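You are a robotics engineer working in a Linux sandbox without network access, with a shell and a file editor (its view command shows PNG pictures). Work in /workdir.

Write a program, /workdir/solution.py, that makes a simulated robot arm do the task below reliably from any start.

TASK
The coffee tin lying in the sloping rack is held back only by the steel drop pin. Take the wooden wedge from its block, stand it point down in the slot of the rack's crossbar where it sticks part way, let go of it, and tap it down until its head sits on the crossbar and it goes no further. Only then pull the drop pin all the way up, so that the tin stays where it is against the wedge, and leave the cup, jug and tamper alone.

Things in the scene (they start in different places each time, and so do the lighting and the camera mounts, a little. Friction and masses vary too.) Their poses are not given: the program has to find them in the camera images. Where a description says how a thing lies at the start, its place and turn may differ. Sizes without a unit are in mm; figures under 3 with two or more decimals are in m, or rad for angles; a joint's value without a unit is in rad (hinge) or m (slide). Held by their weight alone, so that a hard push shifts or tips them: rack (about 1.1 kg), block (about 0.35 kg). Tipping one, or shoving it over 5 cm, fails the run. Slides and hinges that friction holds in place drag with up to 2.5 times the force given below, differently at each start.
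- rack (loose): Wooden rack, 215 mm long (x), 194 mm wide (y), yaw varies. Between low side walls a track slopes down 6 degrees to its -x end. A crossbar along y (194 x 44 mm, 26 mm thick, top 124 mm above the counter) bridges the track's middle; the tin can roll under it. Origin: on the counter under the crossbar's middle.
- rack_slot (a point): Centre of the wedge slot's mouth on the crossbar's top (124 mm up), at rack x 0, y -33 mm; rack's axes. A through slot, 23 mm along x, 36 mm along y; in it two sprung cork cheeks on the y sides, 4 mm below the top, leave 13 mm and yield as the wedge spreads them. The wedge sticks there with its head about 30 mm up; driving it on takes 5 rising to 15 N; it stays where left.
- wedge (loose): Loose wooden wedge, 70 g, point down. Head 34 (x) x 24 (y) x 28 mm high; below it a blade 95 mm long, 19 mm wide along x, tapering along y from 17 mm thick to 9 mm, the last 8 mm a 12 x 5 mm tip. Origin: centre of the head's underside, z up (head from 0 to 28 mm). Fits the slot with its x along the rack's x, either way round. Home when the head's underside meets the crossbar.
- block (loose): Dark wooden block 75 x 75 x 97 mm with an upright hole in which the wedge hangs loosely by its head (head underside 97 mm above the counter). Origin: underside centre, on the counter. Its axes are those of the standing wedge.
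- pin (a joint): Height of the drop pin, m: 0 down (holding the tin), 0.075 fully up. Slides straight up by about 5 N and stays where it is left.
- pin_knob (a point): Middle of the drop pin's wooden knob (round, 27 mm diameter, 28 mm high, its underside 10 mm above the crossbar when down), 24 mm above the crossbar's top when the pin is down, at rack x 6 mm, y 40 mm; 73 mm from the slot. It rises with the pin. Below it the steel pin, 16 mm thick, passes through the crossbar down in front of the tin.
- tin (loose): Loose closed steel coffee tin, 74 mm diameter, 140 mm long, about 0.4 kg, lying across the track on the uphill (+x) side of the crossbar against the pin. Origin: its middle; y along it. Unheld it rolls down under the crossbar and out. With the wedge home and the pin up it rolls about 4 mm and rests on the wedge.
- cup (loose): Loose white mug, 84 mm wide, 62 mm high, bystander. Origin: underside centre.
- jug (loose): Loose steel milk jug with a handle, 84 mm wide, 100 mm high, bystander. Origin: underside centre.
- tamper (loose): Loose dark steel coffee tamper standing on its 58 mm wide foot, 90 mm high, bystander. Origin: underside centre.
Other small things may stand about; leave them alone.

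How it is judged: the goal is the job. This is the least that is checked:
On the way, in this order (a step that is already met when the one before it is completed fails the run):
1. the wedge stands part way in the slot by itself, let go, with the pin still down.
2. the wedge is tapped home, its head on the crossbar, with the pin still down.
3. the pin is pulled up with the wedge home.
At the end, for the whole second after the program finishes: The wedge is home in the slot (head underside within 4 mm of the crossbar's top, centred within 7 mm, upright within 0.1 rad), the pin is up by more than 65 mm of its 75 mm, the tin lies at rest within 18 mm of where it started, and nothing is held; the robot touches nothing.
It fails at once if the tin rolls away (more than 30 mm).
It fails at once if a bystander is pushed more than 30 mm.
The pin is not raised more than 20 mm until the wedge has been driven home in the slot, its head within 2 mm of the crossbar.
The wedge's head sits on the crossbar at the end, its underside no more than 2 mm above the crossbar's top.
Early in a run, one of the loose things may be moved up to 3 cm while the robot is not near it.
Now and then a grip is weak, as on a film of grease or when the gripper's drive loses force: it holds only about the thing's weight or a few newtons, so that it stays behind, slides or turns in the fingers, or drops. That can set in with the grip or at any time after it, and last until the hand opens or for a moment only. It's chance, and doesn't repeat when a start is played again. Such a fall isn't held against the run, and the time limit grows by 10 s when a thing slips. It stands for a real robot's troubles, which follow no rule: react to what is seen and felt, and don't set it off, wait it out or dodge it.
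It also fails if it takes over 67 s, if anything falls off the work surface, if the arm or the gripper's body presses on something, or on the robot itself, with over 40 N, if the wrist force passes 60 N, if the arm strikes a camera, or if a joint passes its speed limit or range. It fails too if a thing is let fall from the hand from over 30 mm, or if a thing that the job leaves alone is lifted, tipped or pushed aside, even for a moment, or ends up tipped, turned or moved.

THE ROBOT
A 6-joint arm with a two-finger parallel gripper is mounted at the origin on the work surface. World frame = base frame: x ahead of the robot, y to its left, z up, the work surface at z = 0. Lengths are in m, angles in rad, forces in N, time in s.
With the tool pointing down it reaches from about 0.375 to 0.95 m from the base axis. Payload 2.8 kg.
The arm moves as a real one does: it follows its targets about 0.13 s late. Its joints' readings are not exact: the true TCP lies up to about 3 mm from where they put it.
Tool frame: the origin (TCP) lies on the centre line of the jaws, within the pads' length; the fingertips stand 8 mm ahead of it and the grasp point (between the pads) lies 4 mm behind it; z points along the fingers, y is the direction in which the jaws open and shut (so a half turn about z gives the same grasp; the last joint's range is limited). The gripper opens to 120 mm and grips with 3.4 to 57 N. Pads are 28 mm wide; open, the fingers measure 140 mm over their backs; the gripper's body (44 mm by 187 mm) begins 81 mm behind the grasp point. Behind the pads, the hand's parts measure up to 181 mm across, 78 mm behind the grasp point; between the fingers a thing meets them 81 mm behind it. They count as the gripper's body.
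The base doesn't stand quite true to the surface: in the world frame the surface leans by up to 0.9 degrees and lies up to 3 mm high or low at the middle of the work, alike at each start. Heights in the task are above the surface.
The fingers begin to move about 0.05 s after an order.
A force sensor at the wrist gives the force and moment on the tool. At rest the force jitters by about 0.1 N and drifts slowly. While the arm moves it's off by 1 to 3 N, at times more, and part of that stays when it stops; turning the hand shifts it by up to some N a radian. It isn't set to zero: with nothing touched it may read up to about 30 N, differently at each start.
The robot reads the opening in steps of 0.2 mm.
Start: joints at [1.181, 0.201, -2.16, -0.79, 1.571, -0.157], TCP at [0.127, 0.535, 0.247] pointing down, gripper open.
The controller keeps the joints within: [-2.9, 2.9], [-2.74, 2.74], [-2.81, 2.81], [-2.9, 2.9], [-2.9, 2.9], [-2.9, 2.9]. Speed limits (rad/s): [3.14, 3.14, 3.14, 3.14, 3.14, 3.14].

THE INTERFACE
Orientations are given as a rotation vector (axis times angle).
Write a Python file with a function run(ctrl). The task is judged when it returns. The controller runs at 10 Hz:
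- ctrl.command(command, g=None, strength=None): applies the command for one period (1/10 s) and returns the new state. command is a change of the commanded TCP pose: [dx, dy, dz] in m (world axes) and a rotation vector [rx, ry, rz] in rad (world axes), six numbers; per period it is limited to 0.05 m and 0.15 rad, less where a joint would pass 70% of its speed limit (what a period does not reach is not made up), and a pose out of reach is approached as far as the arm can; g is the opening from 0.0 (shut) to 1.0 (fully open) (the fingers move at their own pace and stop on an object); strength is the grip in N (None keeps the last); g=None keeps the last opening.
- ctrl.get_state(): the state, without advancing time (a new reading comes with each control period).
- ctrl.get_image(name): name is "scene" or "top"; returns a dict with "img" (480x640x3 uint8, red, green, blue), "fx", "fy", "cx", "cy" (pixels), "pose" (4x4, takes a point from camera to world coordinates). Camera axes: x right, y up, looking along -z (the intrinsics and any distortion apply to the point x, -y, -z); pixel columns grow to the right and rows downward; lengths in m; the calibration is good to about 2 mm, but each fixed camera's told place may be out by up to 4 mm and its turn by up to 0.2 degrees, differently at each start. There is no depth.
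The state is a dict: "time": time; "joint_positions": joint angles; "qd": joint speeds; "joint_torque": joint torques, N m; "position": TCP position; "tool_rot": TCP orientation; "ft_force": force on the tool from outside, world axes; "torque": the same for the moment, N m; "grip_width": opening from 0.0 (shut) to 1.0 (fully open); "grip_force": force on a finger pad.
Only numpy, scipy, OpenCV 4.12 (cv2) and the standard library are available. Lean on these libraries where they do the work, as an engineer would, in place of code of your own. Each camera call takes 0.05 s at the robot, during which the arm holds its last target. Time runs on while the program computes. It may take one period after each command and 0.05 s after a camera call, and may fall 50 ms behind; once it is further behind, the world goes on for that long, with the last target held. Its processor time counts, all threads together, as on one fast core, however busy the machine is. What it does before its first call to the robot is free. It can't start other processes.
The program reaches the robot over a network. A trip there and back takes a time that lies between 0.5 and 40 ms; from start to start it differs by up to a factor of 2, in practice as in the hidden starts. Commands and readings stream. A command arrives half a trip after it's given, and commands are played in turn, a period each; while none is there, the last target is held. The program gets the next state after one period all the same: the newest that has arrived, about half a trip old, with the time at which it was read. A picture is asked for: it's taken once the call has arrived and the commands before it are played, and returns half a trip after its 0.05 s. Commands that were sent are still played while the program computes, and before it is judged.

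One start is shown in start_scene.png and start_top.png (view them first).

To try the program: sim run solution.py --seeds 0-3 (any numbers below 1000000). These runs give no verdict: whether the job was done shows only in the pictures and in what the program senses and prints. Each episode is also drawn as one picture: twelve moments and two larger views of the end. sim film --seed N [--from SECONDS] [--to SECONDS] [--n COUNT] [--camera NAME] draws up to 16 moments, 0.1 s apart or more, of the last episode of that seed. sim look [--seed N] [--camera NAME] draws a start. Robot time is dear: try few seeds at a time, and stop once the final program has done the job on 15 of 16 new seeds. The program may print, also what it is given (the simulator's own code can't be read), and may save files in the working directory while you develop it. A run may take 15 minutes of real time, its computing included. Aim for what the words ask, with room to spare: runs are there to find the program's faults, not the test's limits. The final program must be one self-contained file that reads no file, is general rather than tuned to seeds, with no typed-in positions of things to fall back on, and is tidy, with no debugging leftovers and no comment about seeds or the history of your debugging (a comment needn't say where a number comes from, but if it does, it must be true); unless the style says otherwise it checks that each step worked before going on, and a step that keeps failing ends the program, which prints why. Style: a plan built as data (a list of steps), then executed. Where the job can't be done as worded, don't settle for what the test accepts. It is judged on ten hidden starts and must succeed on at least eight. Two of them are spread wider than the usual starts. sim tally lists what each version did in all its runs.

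View /workdir/start_scene.png

View /workdir/start_top.png

```bash
cd /workdir; ls -la; sim --help; sim run --help; sim look --help; sim film --help; nproc; python3 -V
```

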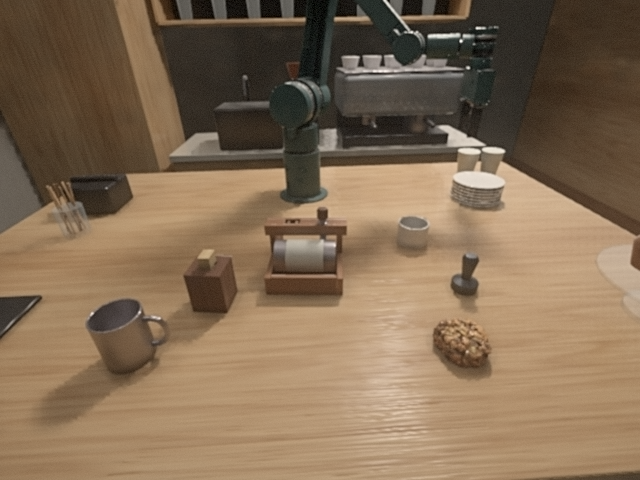

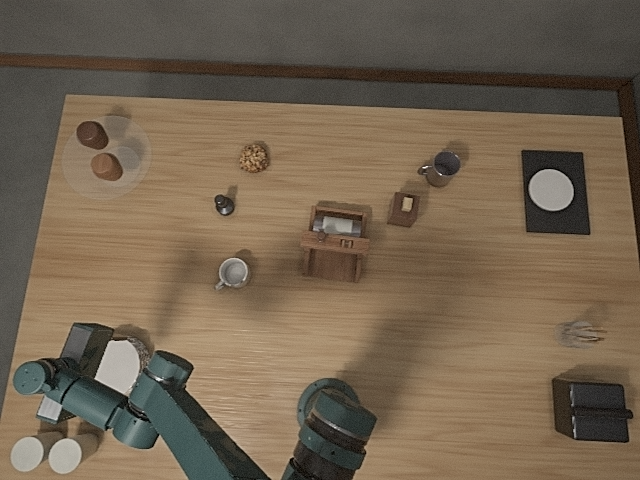

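```text
total 844
drwxr-xr-x  3 agent agent   4096 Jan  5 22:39 .
drwxr-xr-x 23 root  root    4096 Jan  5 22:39 ..
drwxr-xr-x  2 agent agent   4096 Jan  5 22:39 pics
-rw-r--r--  1 agent agent 396795 Jan  1  1970 start_scene.png
-rw-r--r--  1 agent agent 453393 Jan  1  1970 start_top.png
usage: sim [-h] {run,look,film,tally} ...

positional arguments:
  {run,look,film,tally}

options:
  -h, --help            show this help message and exit
usage: sim run [-h] [--seeds SEEDS] [--film] program

positional arguments:
  program

options:
  -h, --help     show this help message and exit
  --seeds SEEDS
  --film
usage: sim look [-h] [--seed SEED] [--camera CAMERA]

options:
  -h, --help       show this help message and exit
  --seed SEED
  --camera CAMERA
usage: sim film [-h] [--seed SEED] [--from START] [--to STOP] [--n N]
                [--camera CAMERA]

options:
  -h, --help       show this help message and exit
  --seed SEED
  --from START
  --to STOP
  --n N
  --camera CAMERA
4
Python 3.13.15
```

```bash
cd /workdir; mkdir -p dev data; cat > dev/grab.py <<'E'
import numpy as np, pickle, time, os
def run(ctrl):
    s=ctrl.get_state(); print(s)
    d={n:[ctrl.get_image(n) for _ in range(3)] for n in ("scene","top")}
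    for n in d: print({k:v for k,v in d[n][0].items() if k!='img'})
    tag="%.5f"%d['top'][0]['pose'][0][3]
    print(tag)
    pickle.dump(d,open(f"/workdir/data/g_{tag}.pkl","wb"))
E
time sim run dev/grab.py --seeds 0-3; time sim look --seed 5; ls pics data; sim tally
```

```text
seed 0: ran (1.64 s)
  peaks (forces smoothed over 0.04 s; joint_speed as a share of its limit): {'wrist_N': 0.03, 'joint_speed': 0.0}
  printed:
    {'time': 0.0, 'joint_positions': array([ 1.18064133,  0.20076121, -2.16062458, -0.78565805,  1.5708231 ,
           -0.1574272 ]), 'qd': array([-0.00046706, -0.00069576,  0.00052138, -0.00132362, -0.00144284,
            0.0001161 ]), 'joint_torque': array([-1.02338786e-01, -4.02815079e+01,  2.37841857e+01, -3.91234947e+00,
           -4.17595574e-03,  2.10357957e-02]), 'position': array([0.12638594, 0.53407124, 0.24544675]), 'tool_rot': array([ 2.46245009,  1.94701847, -0.00676984]), 'ft_force': array([ 2.61176873,  4.86551605, -8.13989598]), 'torque': array([ 0.12944654, -0.15914328, -0.05255112]), 'grip_force': 0.0, 'grip_width': 1.0005662891405729}
    {'fx': 326.54410523751073, 'fy': 326.54410523751073, 'cx': 319.8150181306424, 'cy': 236.16754652012344, 'pose': array([[ 0.04041153, -0.49388113,  0.86858985,  1.17958248],
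           [ 0.99917944,  0.02233476, -0.0337877 ,  0.01565846],
           [-0.00271264,  0.86924253,  0.49437846,  0.4952841 ],
           [ 0.        ,  0.        ,  0.        ,  1.        ]])}
    {'fx': 407.26049668463844, 'fy': 407.26049668463844, 'cx': 323.9561734073936, 'cy': 238.69387093534843, 'pose': array([[-0.02310349,  0.97631042, -0.21513759,  0.25200927],
           [-0.99971634, -0.02131665,  0.01062236,  0.04011678],
           [ 0.00578471,  0.21532198,  0.97652598,  1.2242616 ],
           [ 0.        ,  0.        ,  0.        ,  1.        ]])}
    0.25201
seed 1: ran (1.66 s)
  peaks (forces smoothed over 0.04 s; joint_speed as a share of its limit): {'wrist_N': 0.03, 'joint_speed': 0.0}
  printed:
    {'time': 0.0, 'joint_positions': array([ 1.18065392,  0.20077275, -2.16064214, -0.78567058,  1.57082666,
           -0.15739389]), 'qd': array([-0.00090742, -0.00038533,  0.0006153 , -0.00108509, -0.00021745,
            0.00067173]), 'joint_torque': array([ -0.09093786, -40.35044926,  23.8102066 ,  -3.90454178,
             0.05392063,   0.04896495]), 'position': array([0.12637588, 0.5340669 , 0.24543494]), 'tool_rot': array([ 2.46246621,  1.94698975, -0.00679515]), 'ft_force': array([ 0.68192572, -4.74845468, -2.10195061]), 'torque': array([-0.04530804,  0.02037762, -0.04539829]), 'grip_force': 0.0, 'grip_width': 1.0005662891405729}
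    {'fx': 326.54410523751073, 'fy': 326.54410523751073, 'cx': 319.8150181306424, 'cy': 236.16754652012344, 'pose': array([[ 8.44028385e-02, -4.58536196e-01,  8.84658532e-01,
             1.18130495e+00],
           [ 9.96431669e-01,  3.91088390e-02, -7.47959134e-02,
            -6.62341920e-03],
           [-3.01334425e-04,  8.87814764e-01,  4.60200884e-01,
             4.58987429e-01],
           [ 0.00000000e+00,  0.00000000e+00,  0.00000000e+00,
             1.00000000e+00]])}
    {'fx': 407.26049668463844, 'fy': 407.26049668463844, 'cx': 323.9561734073936, 'cy': 238.69387093534843, 'pose': array([[-3.90619303e-02,  9.74134965e-01, -2.22565126e-01,
             2.37104889e-01],
           [-9.99236647e-01, -3.82005853e-02,  8.17552332e-03,
             5.01111471e-02],
           [-5.38054955e-04,  2.22714582e-01,  9.74883545e-01,
             1.24691632e+00],
           [ 0.00000000e+00,  0.00000000e+00,  0.00000000e+00,
             1.00000000e+00]])}
    0.23710
seed 2: ran (1.64 s)
  peaks (forces smoothed over 0.04 s; joint_speed as a share of its limit): {'wrist_N': 0.03, 'joint_speed': 0.0}
  printed:
    {'time': 0.0, 'joint_positions': array([ 1.18067086,  0.20077318, -2.16063404, -0.78565922,  1.57081296,
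           -0.15738379]), 'qd': array([-0.00098683, -0.00078292,  0.00156403, -0.00082883, -0.00052601,
           -0.00035214]), 'joint_torque': array([-1.02149917e-01, -4.03967924e+01,  2.37821311e+01, -3.91339755e+00,
            5.94553446e-04, -3.78650125e-02]), 'position': array([0.12637028, 0.53406907, 0.24543616]), 'tool_rot': array([ 2.46244869,  1.94698967, -0.00678959]), 'ft_force': array([-0.19665472, -1.71900386, -7.014717  ]), 'torque': array([ 0.04808006,  0.10165455, -0.02483485]), 'grip_force': 0.0, 'grip_width': 1.0005662891405729}
    {'fx': 326.54410523751073, 'fy': 326.54410523751073, 'cx': 319.8150181306424, 'cy': 236.16754652012344, 'pose': array([[ 0.02605592, -0.4823906 ,  0.87556862,  1.19946201],
           [ 0.99921757,  0.03863776, -0.00844827,  0.02010776],
           [-0.02975464,  0.87510367,  0.4830199 ,  0.48288857],
           [ 0.        ,  0.        ,  0.        ,  1.        ]])}
    {'fx': 407.26049668463844, 'fy': 407.26049668463844, 'cx': 323.9561734073936, 'cy': 238.69387093534843, 'pose': array([[-0.09815553,  0.97116087, -0.21728334,  0.24679784],
           [-0.99510534, -0.0932713 ,  0.03264705,  0.06804615],
           [ 0.01143924,  0.2194243 ,  0.97556246,  1.24979657],
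           [ 0.        ,  0.        ,  0.        ,  1.        ]])}
    0.24680
seed 3: ran (1.66 s)
  peaks (forces smoothed over 0.04 s; joint_speed as a share of its limit): {'wrist_N': 0.03, 'joint_speed': 0.0}
  printed:
    {'time': 0.0, 'joint_positions': array([ 1.18065865,  0.20077092, -2.16064661, -0.78566066,  1.5708436 ,
           -0.15740053]), 'qd': array([-0.0010917 , -0.00017942,  0.00122877, -0.00070207, -0.00103766,
           -0.0002026 ]), 'joint_torque': array([-1.46152857e-01, -4.04746535e+01,  2.37702869e+01, -3.85441436e+00,
            2.54038022e-02, -7.53341812e-03]), 'position': array([0.12636805, 0.53406495, 0.24543191]), 'tool_rot': array([ 2.4624619 ,  1.94700901, -0.00682539]), 'ft_force': array([2.32999875, 0.06796951, 0.3686511 ]), 'torque': array([-0.00414706, -0.02996961, -0.01109809]), 'grip_force': 0.0, 'grip_width': 1.0005662891405729}
    {'fx': 326.54410523751073, 'fy': 326.54410523751073, 'cx': 319.8150181306424, 'cy': 236.16754652012344, 'pose': array([[ 0.04486795, -0.48475017,  0.87350108,  1.19804184],
           [ 0.99889069,  0.03427835, -0.03228587,  0.00422467],
           [-0.01429159,  0.8739807 ,  0.48575043,  0.48415073],
           [ 0.        ,  0.        ,  0.        ,  1.        ]])}
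    {'fx': 407.26049668463844, 'fy': 407.26049668463844, 'cx': 323.9561734073936, 'cy': 238.69387093534843, 'pose': array([[ 2.29008913e-02,  9.81822849e-01, -1.88412956e-01,
             2.60067971e-01],
           [-9.99737476e-01,  2.26274759e-02, -3.60222792e-03,
             5.11340141e-02],
           [ 7.26559926e-04,  1.88445987e-01,  9.82083287e-01,
             1.25118583e+00],
           [ 0.00000000e+00,  0.00000000e+00,  0.00000000e+00,
             1.00000000e+00]])}
    0.26007
4 run
picture: /workdir/pics/look_1.png
data:
g_0.23710.pkl
g_0.24680.pkl
g_0.25201.pkl
g_0.26007.pkl

pics:
look_1.png
version 1, dev/grab.py: 4 runs, on seeds 0-3; peak wrist force 0 N, highest fall 0 mm, largest shift of a thing to be left alone 0 mm
The program as it stands hasn't run.

real	0m5.216s
user	0m0.029s
sys	0m0.014s

real	0m1.842s
user	0m0.026s
sys	0m0.005s
```

View /workdir/pics/look_1.png

```bash
cd /workdir; cat > dev/grab.py <<'E'
import numpy as np, pickle
def run(ctrl):
    d={n:[ctrl.get_image(n) for _ in range(3)] for n in ("scene","top")}
    tag="%.5f"%d['top'][0]['pose'][0][3]
    print("TAG",tag)
    pickle.dump(d,open(f"/workdir/data/g_{tag}.pkl","wb"))
E
cd data; mv g_0.25201.pkl s0.pkl; mv g_0.23710.pkl s1.pkl; mv g_0.24680.pkl s2.pkl; mv g_0.26007.pkl s3.pkl; cd ..
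sim run dev/grab.py --seeds 4-15 | awk '/^seed/{s=$2; sub(":","",s)} /TAG/{print "mv data/g_"$2".pkl data/s"s".pkl"}' | sh; ls data
cat > dev/m.py <<'E'
import pickle,cv2,numpy as np
for n in("scene","top"):
    I=[pickle.load(open(f"data/s{i}.pkl","rb"))[n][0]['img'] for i in range(16)]
    I=[i[130:440,60:580] if n=="scene" else i[70:380,60:580] for i in I]
    cv2.imwrite(f"pics/m_{n}.png",np.vstack([np.hstack(I[r*4:r*4+4]) for r in range(4)])[...,::-1])
E
python3 dev/m.py
```

View /workdir/pics/m_scene.png

View /workdir/pics/m_top.png

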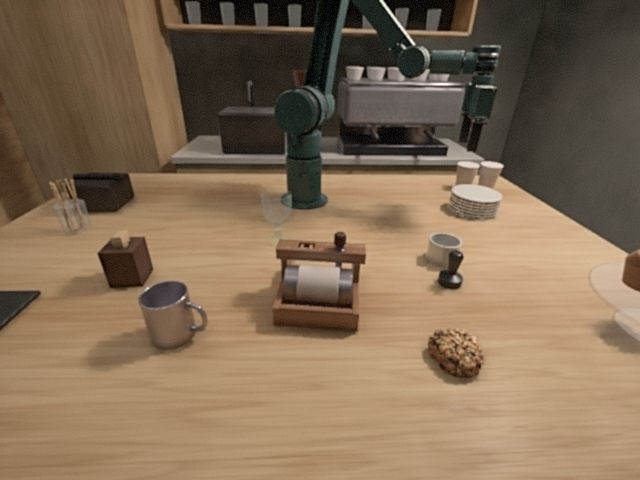

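```text
s0.pkl
s1.pkl
s10.pkl
s11.pkl
s12.pkl
s13.pkl
s14.pkl
s15.pkl
s2.pkl
s3.pkl
s4.pkl
s5.pkl
s6.pkl
s7.pkl
s8.pkl
s9.pkl
```

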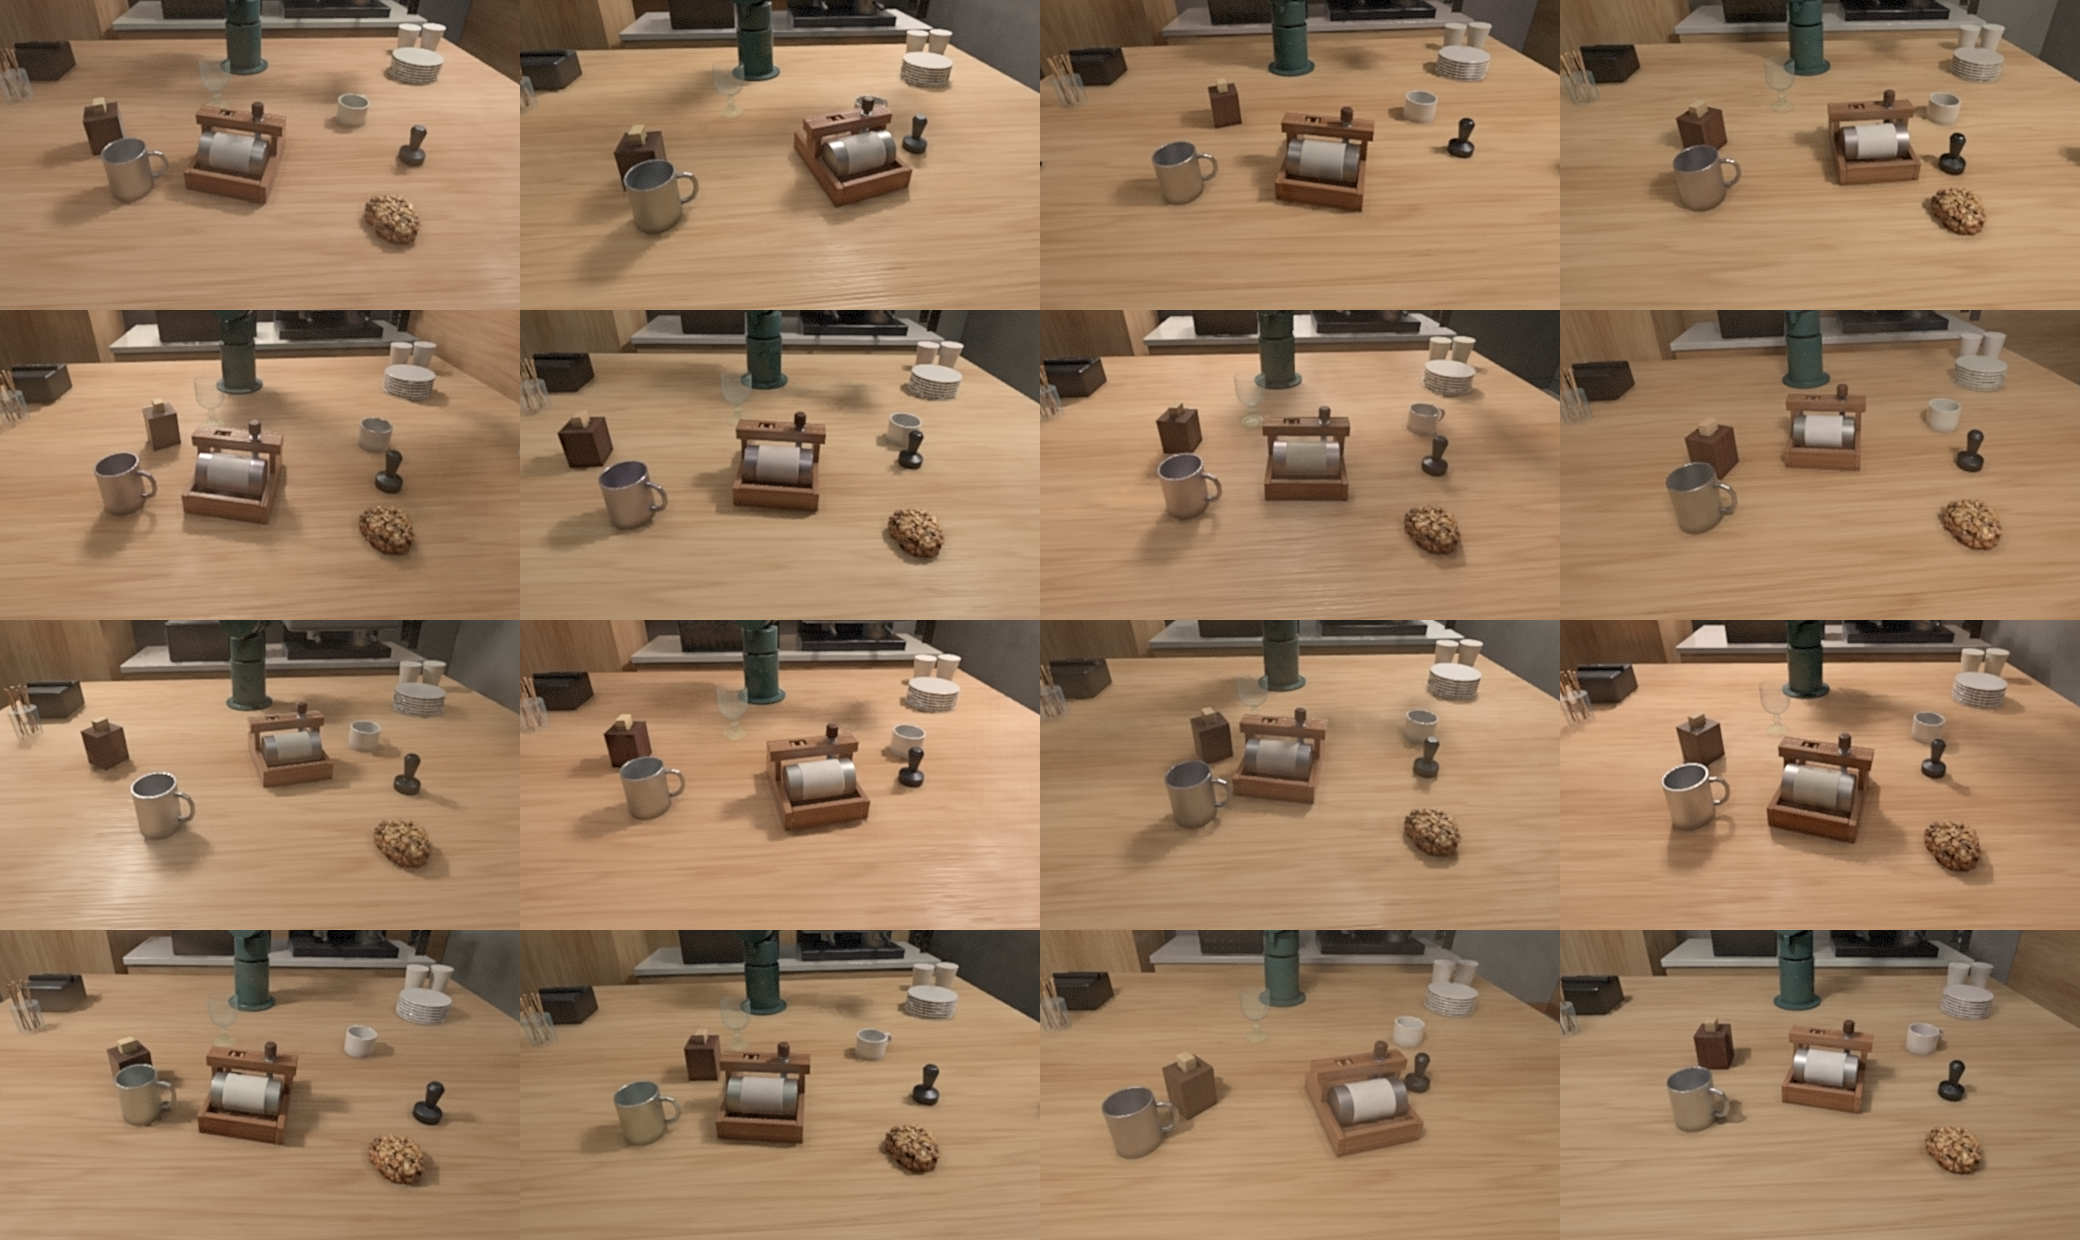

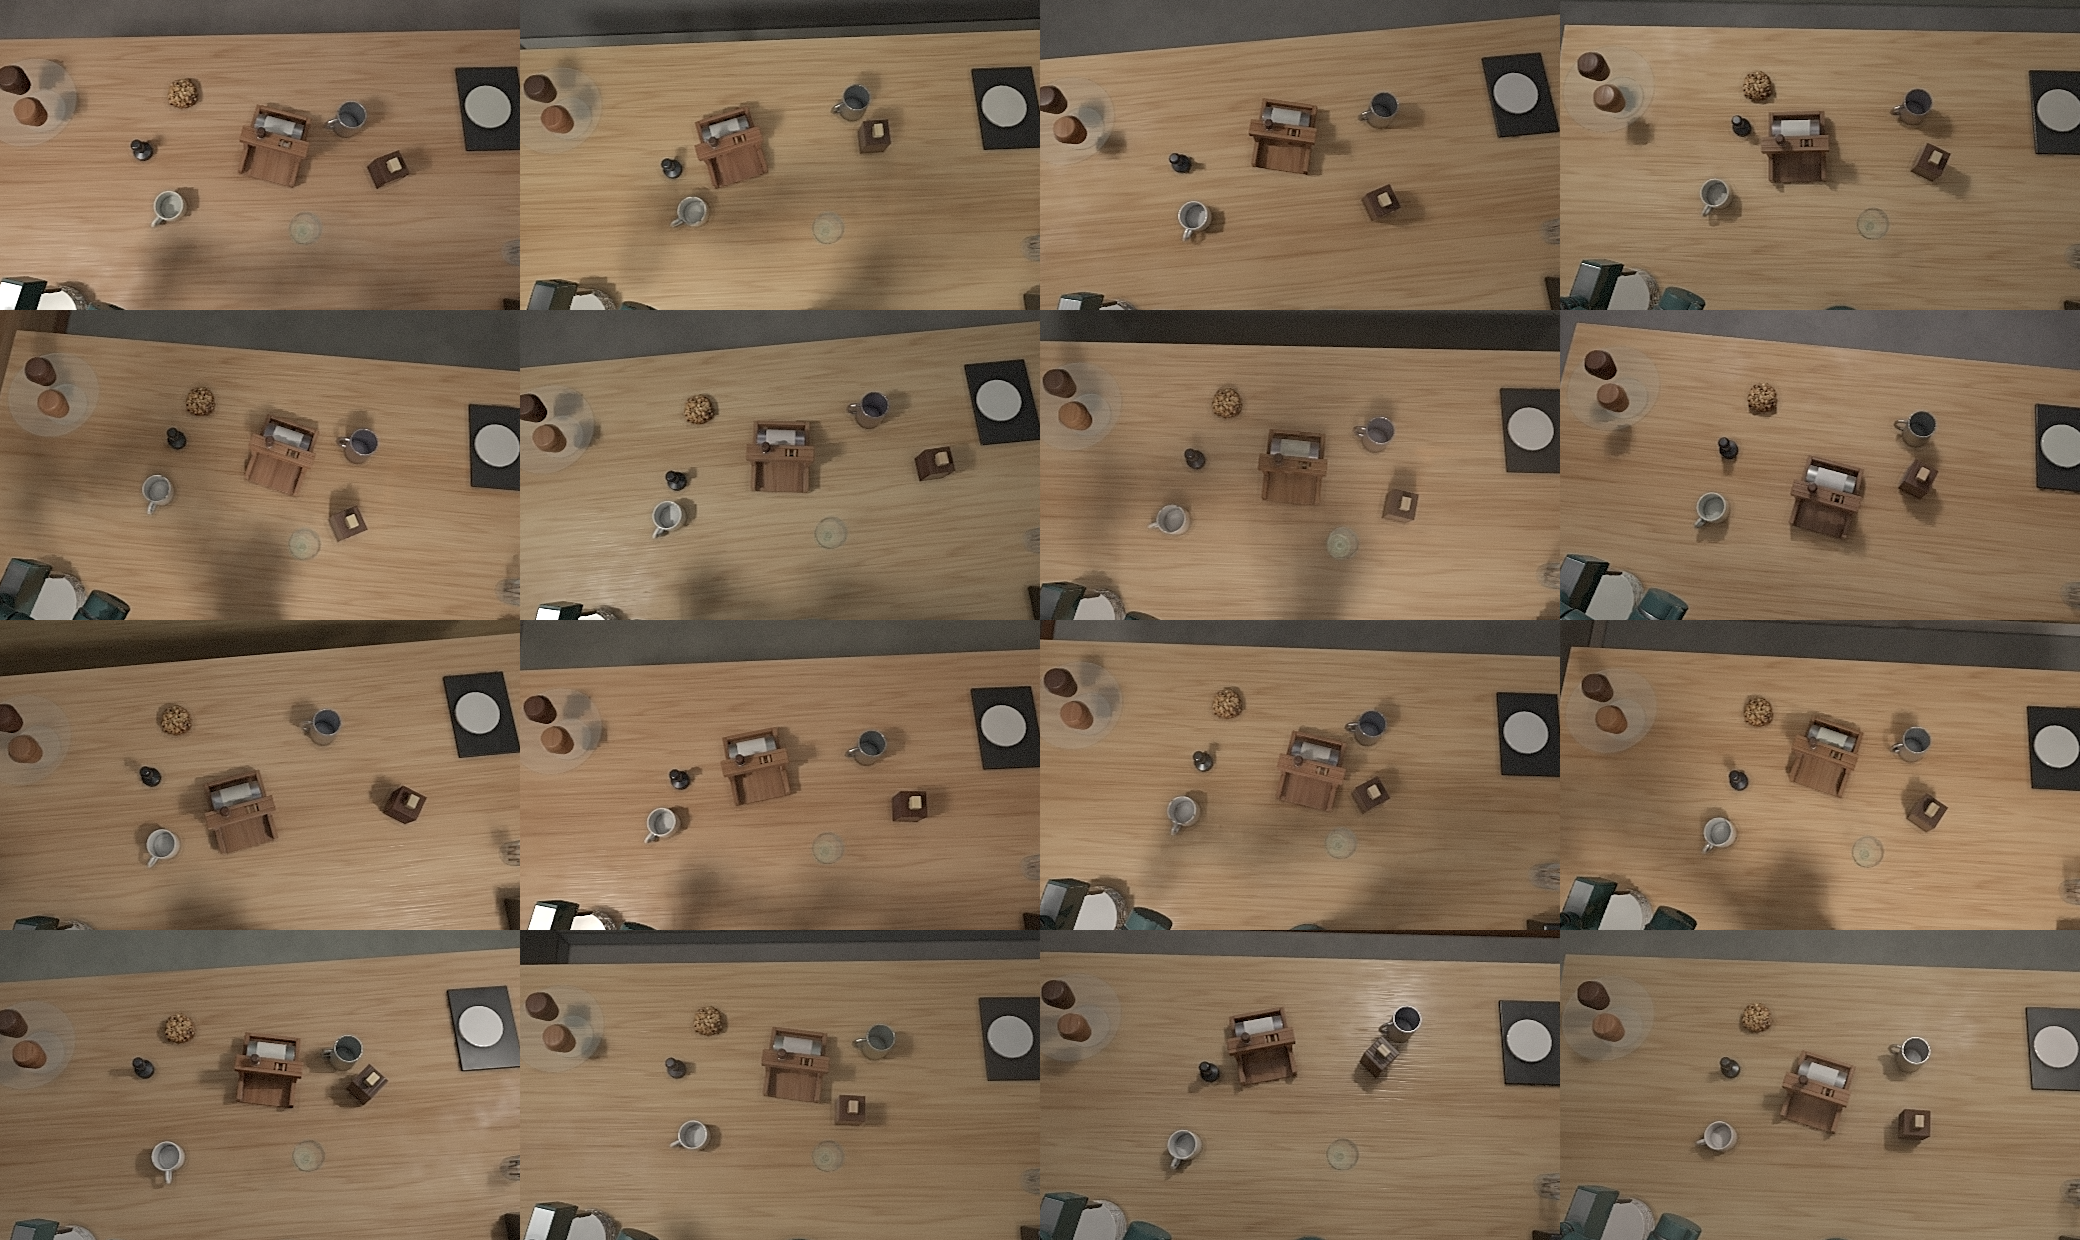

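```bash
cd /workdir; cat > dev/z.py <<'E'
import pickle,cv2,numpy as np
def L(i,n): return np.mean([d['img'] for d in pickle.load(open(f"data/s{i}.pkl","rb"))[n]],0).astype(np.uint8)
def C(i,n,x,y,r): return cv2.resize(L(i,n)[y-r:y+r,x-r:x+r],(660,660),interpolation=cv2.INTER_CUBIC)
a=np.hstack([C(9,'scene',358,285,66),C(11,'scene',320,295,66),C(9,'scene',168,250,40)])
b=np.hstack([C(9,'top',298,217,50),C(11,'top',325,208,50),C(9,'top',450,255,30)])
cv2.imwrite("pics/z.png",np.vstack([a,b])[...,::-1])
d=pickle.load(open("data/s9.pkl","rb"))
for n in d: print((d[n][0]['img'].astype(float)-d[n][1]['img']).std((0,1)), d[n][0].keys())
E
python3 dev/z.py
```

View /workdir/pics/z.png

```text
[3.0999507  3.09221097 3.03722972] dict_keys(['img', 'fx', 'fy', 'cx', 'cy', 'pose'])
[5.11277932 5.11680082 5.09581635] dict_keys(['img', 'fx', 'fy', 'cx', 'cy', 'pose'])
```

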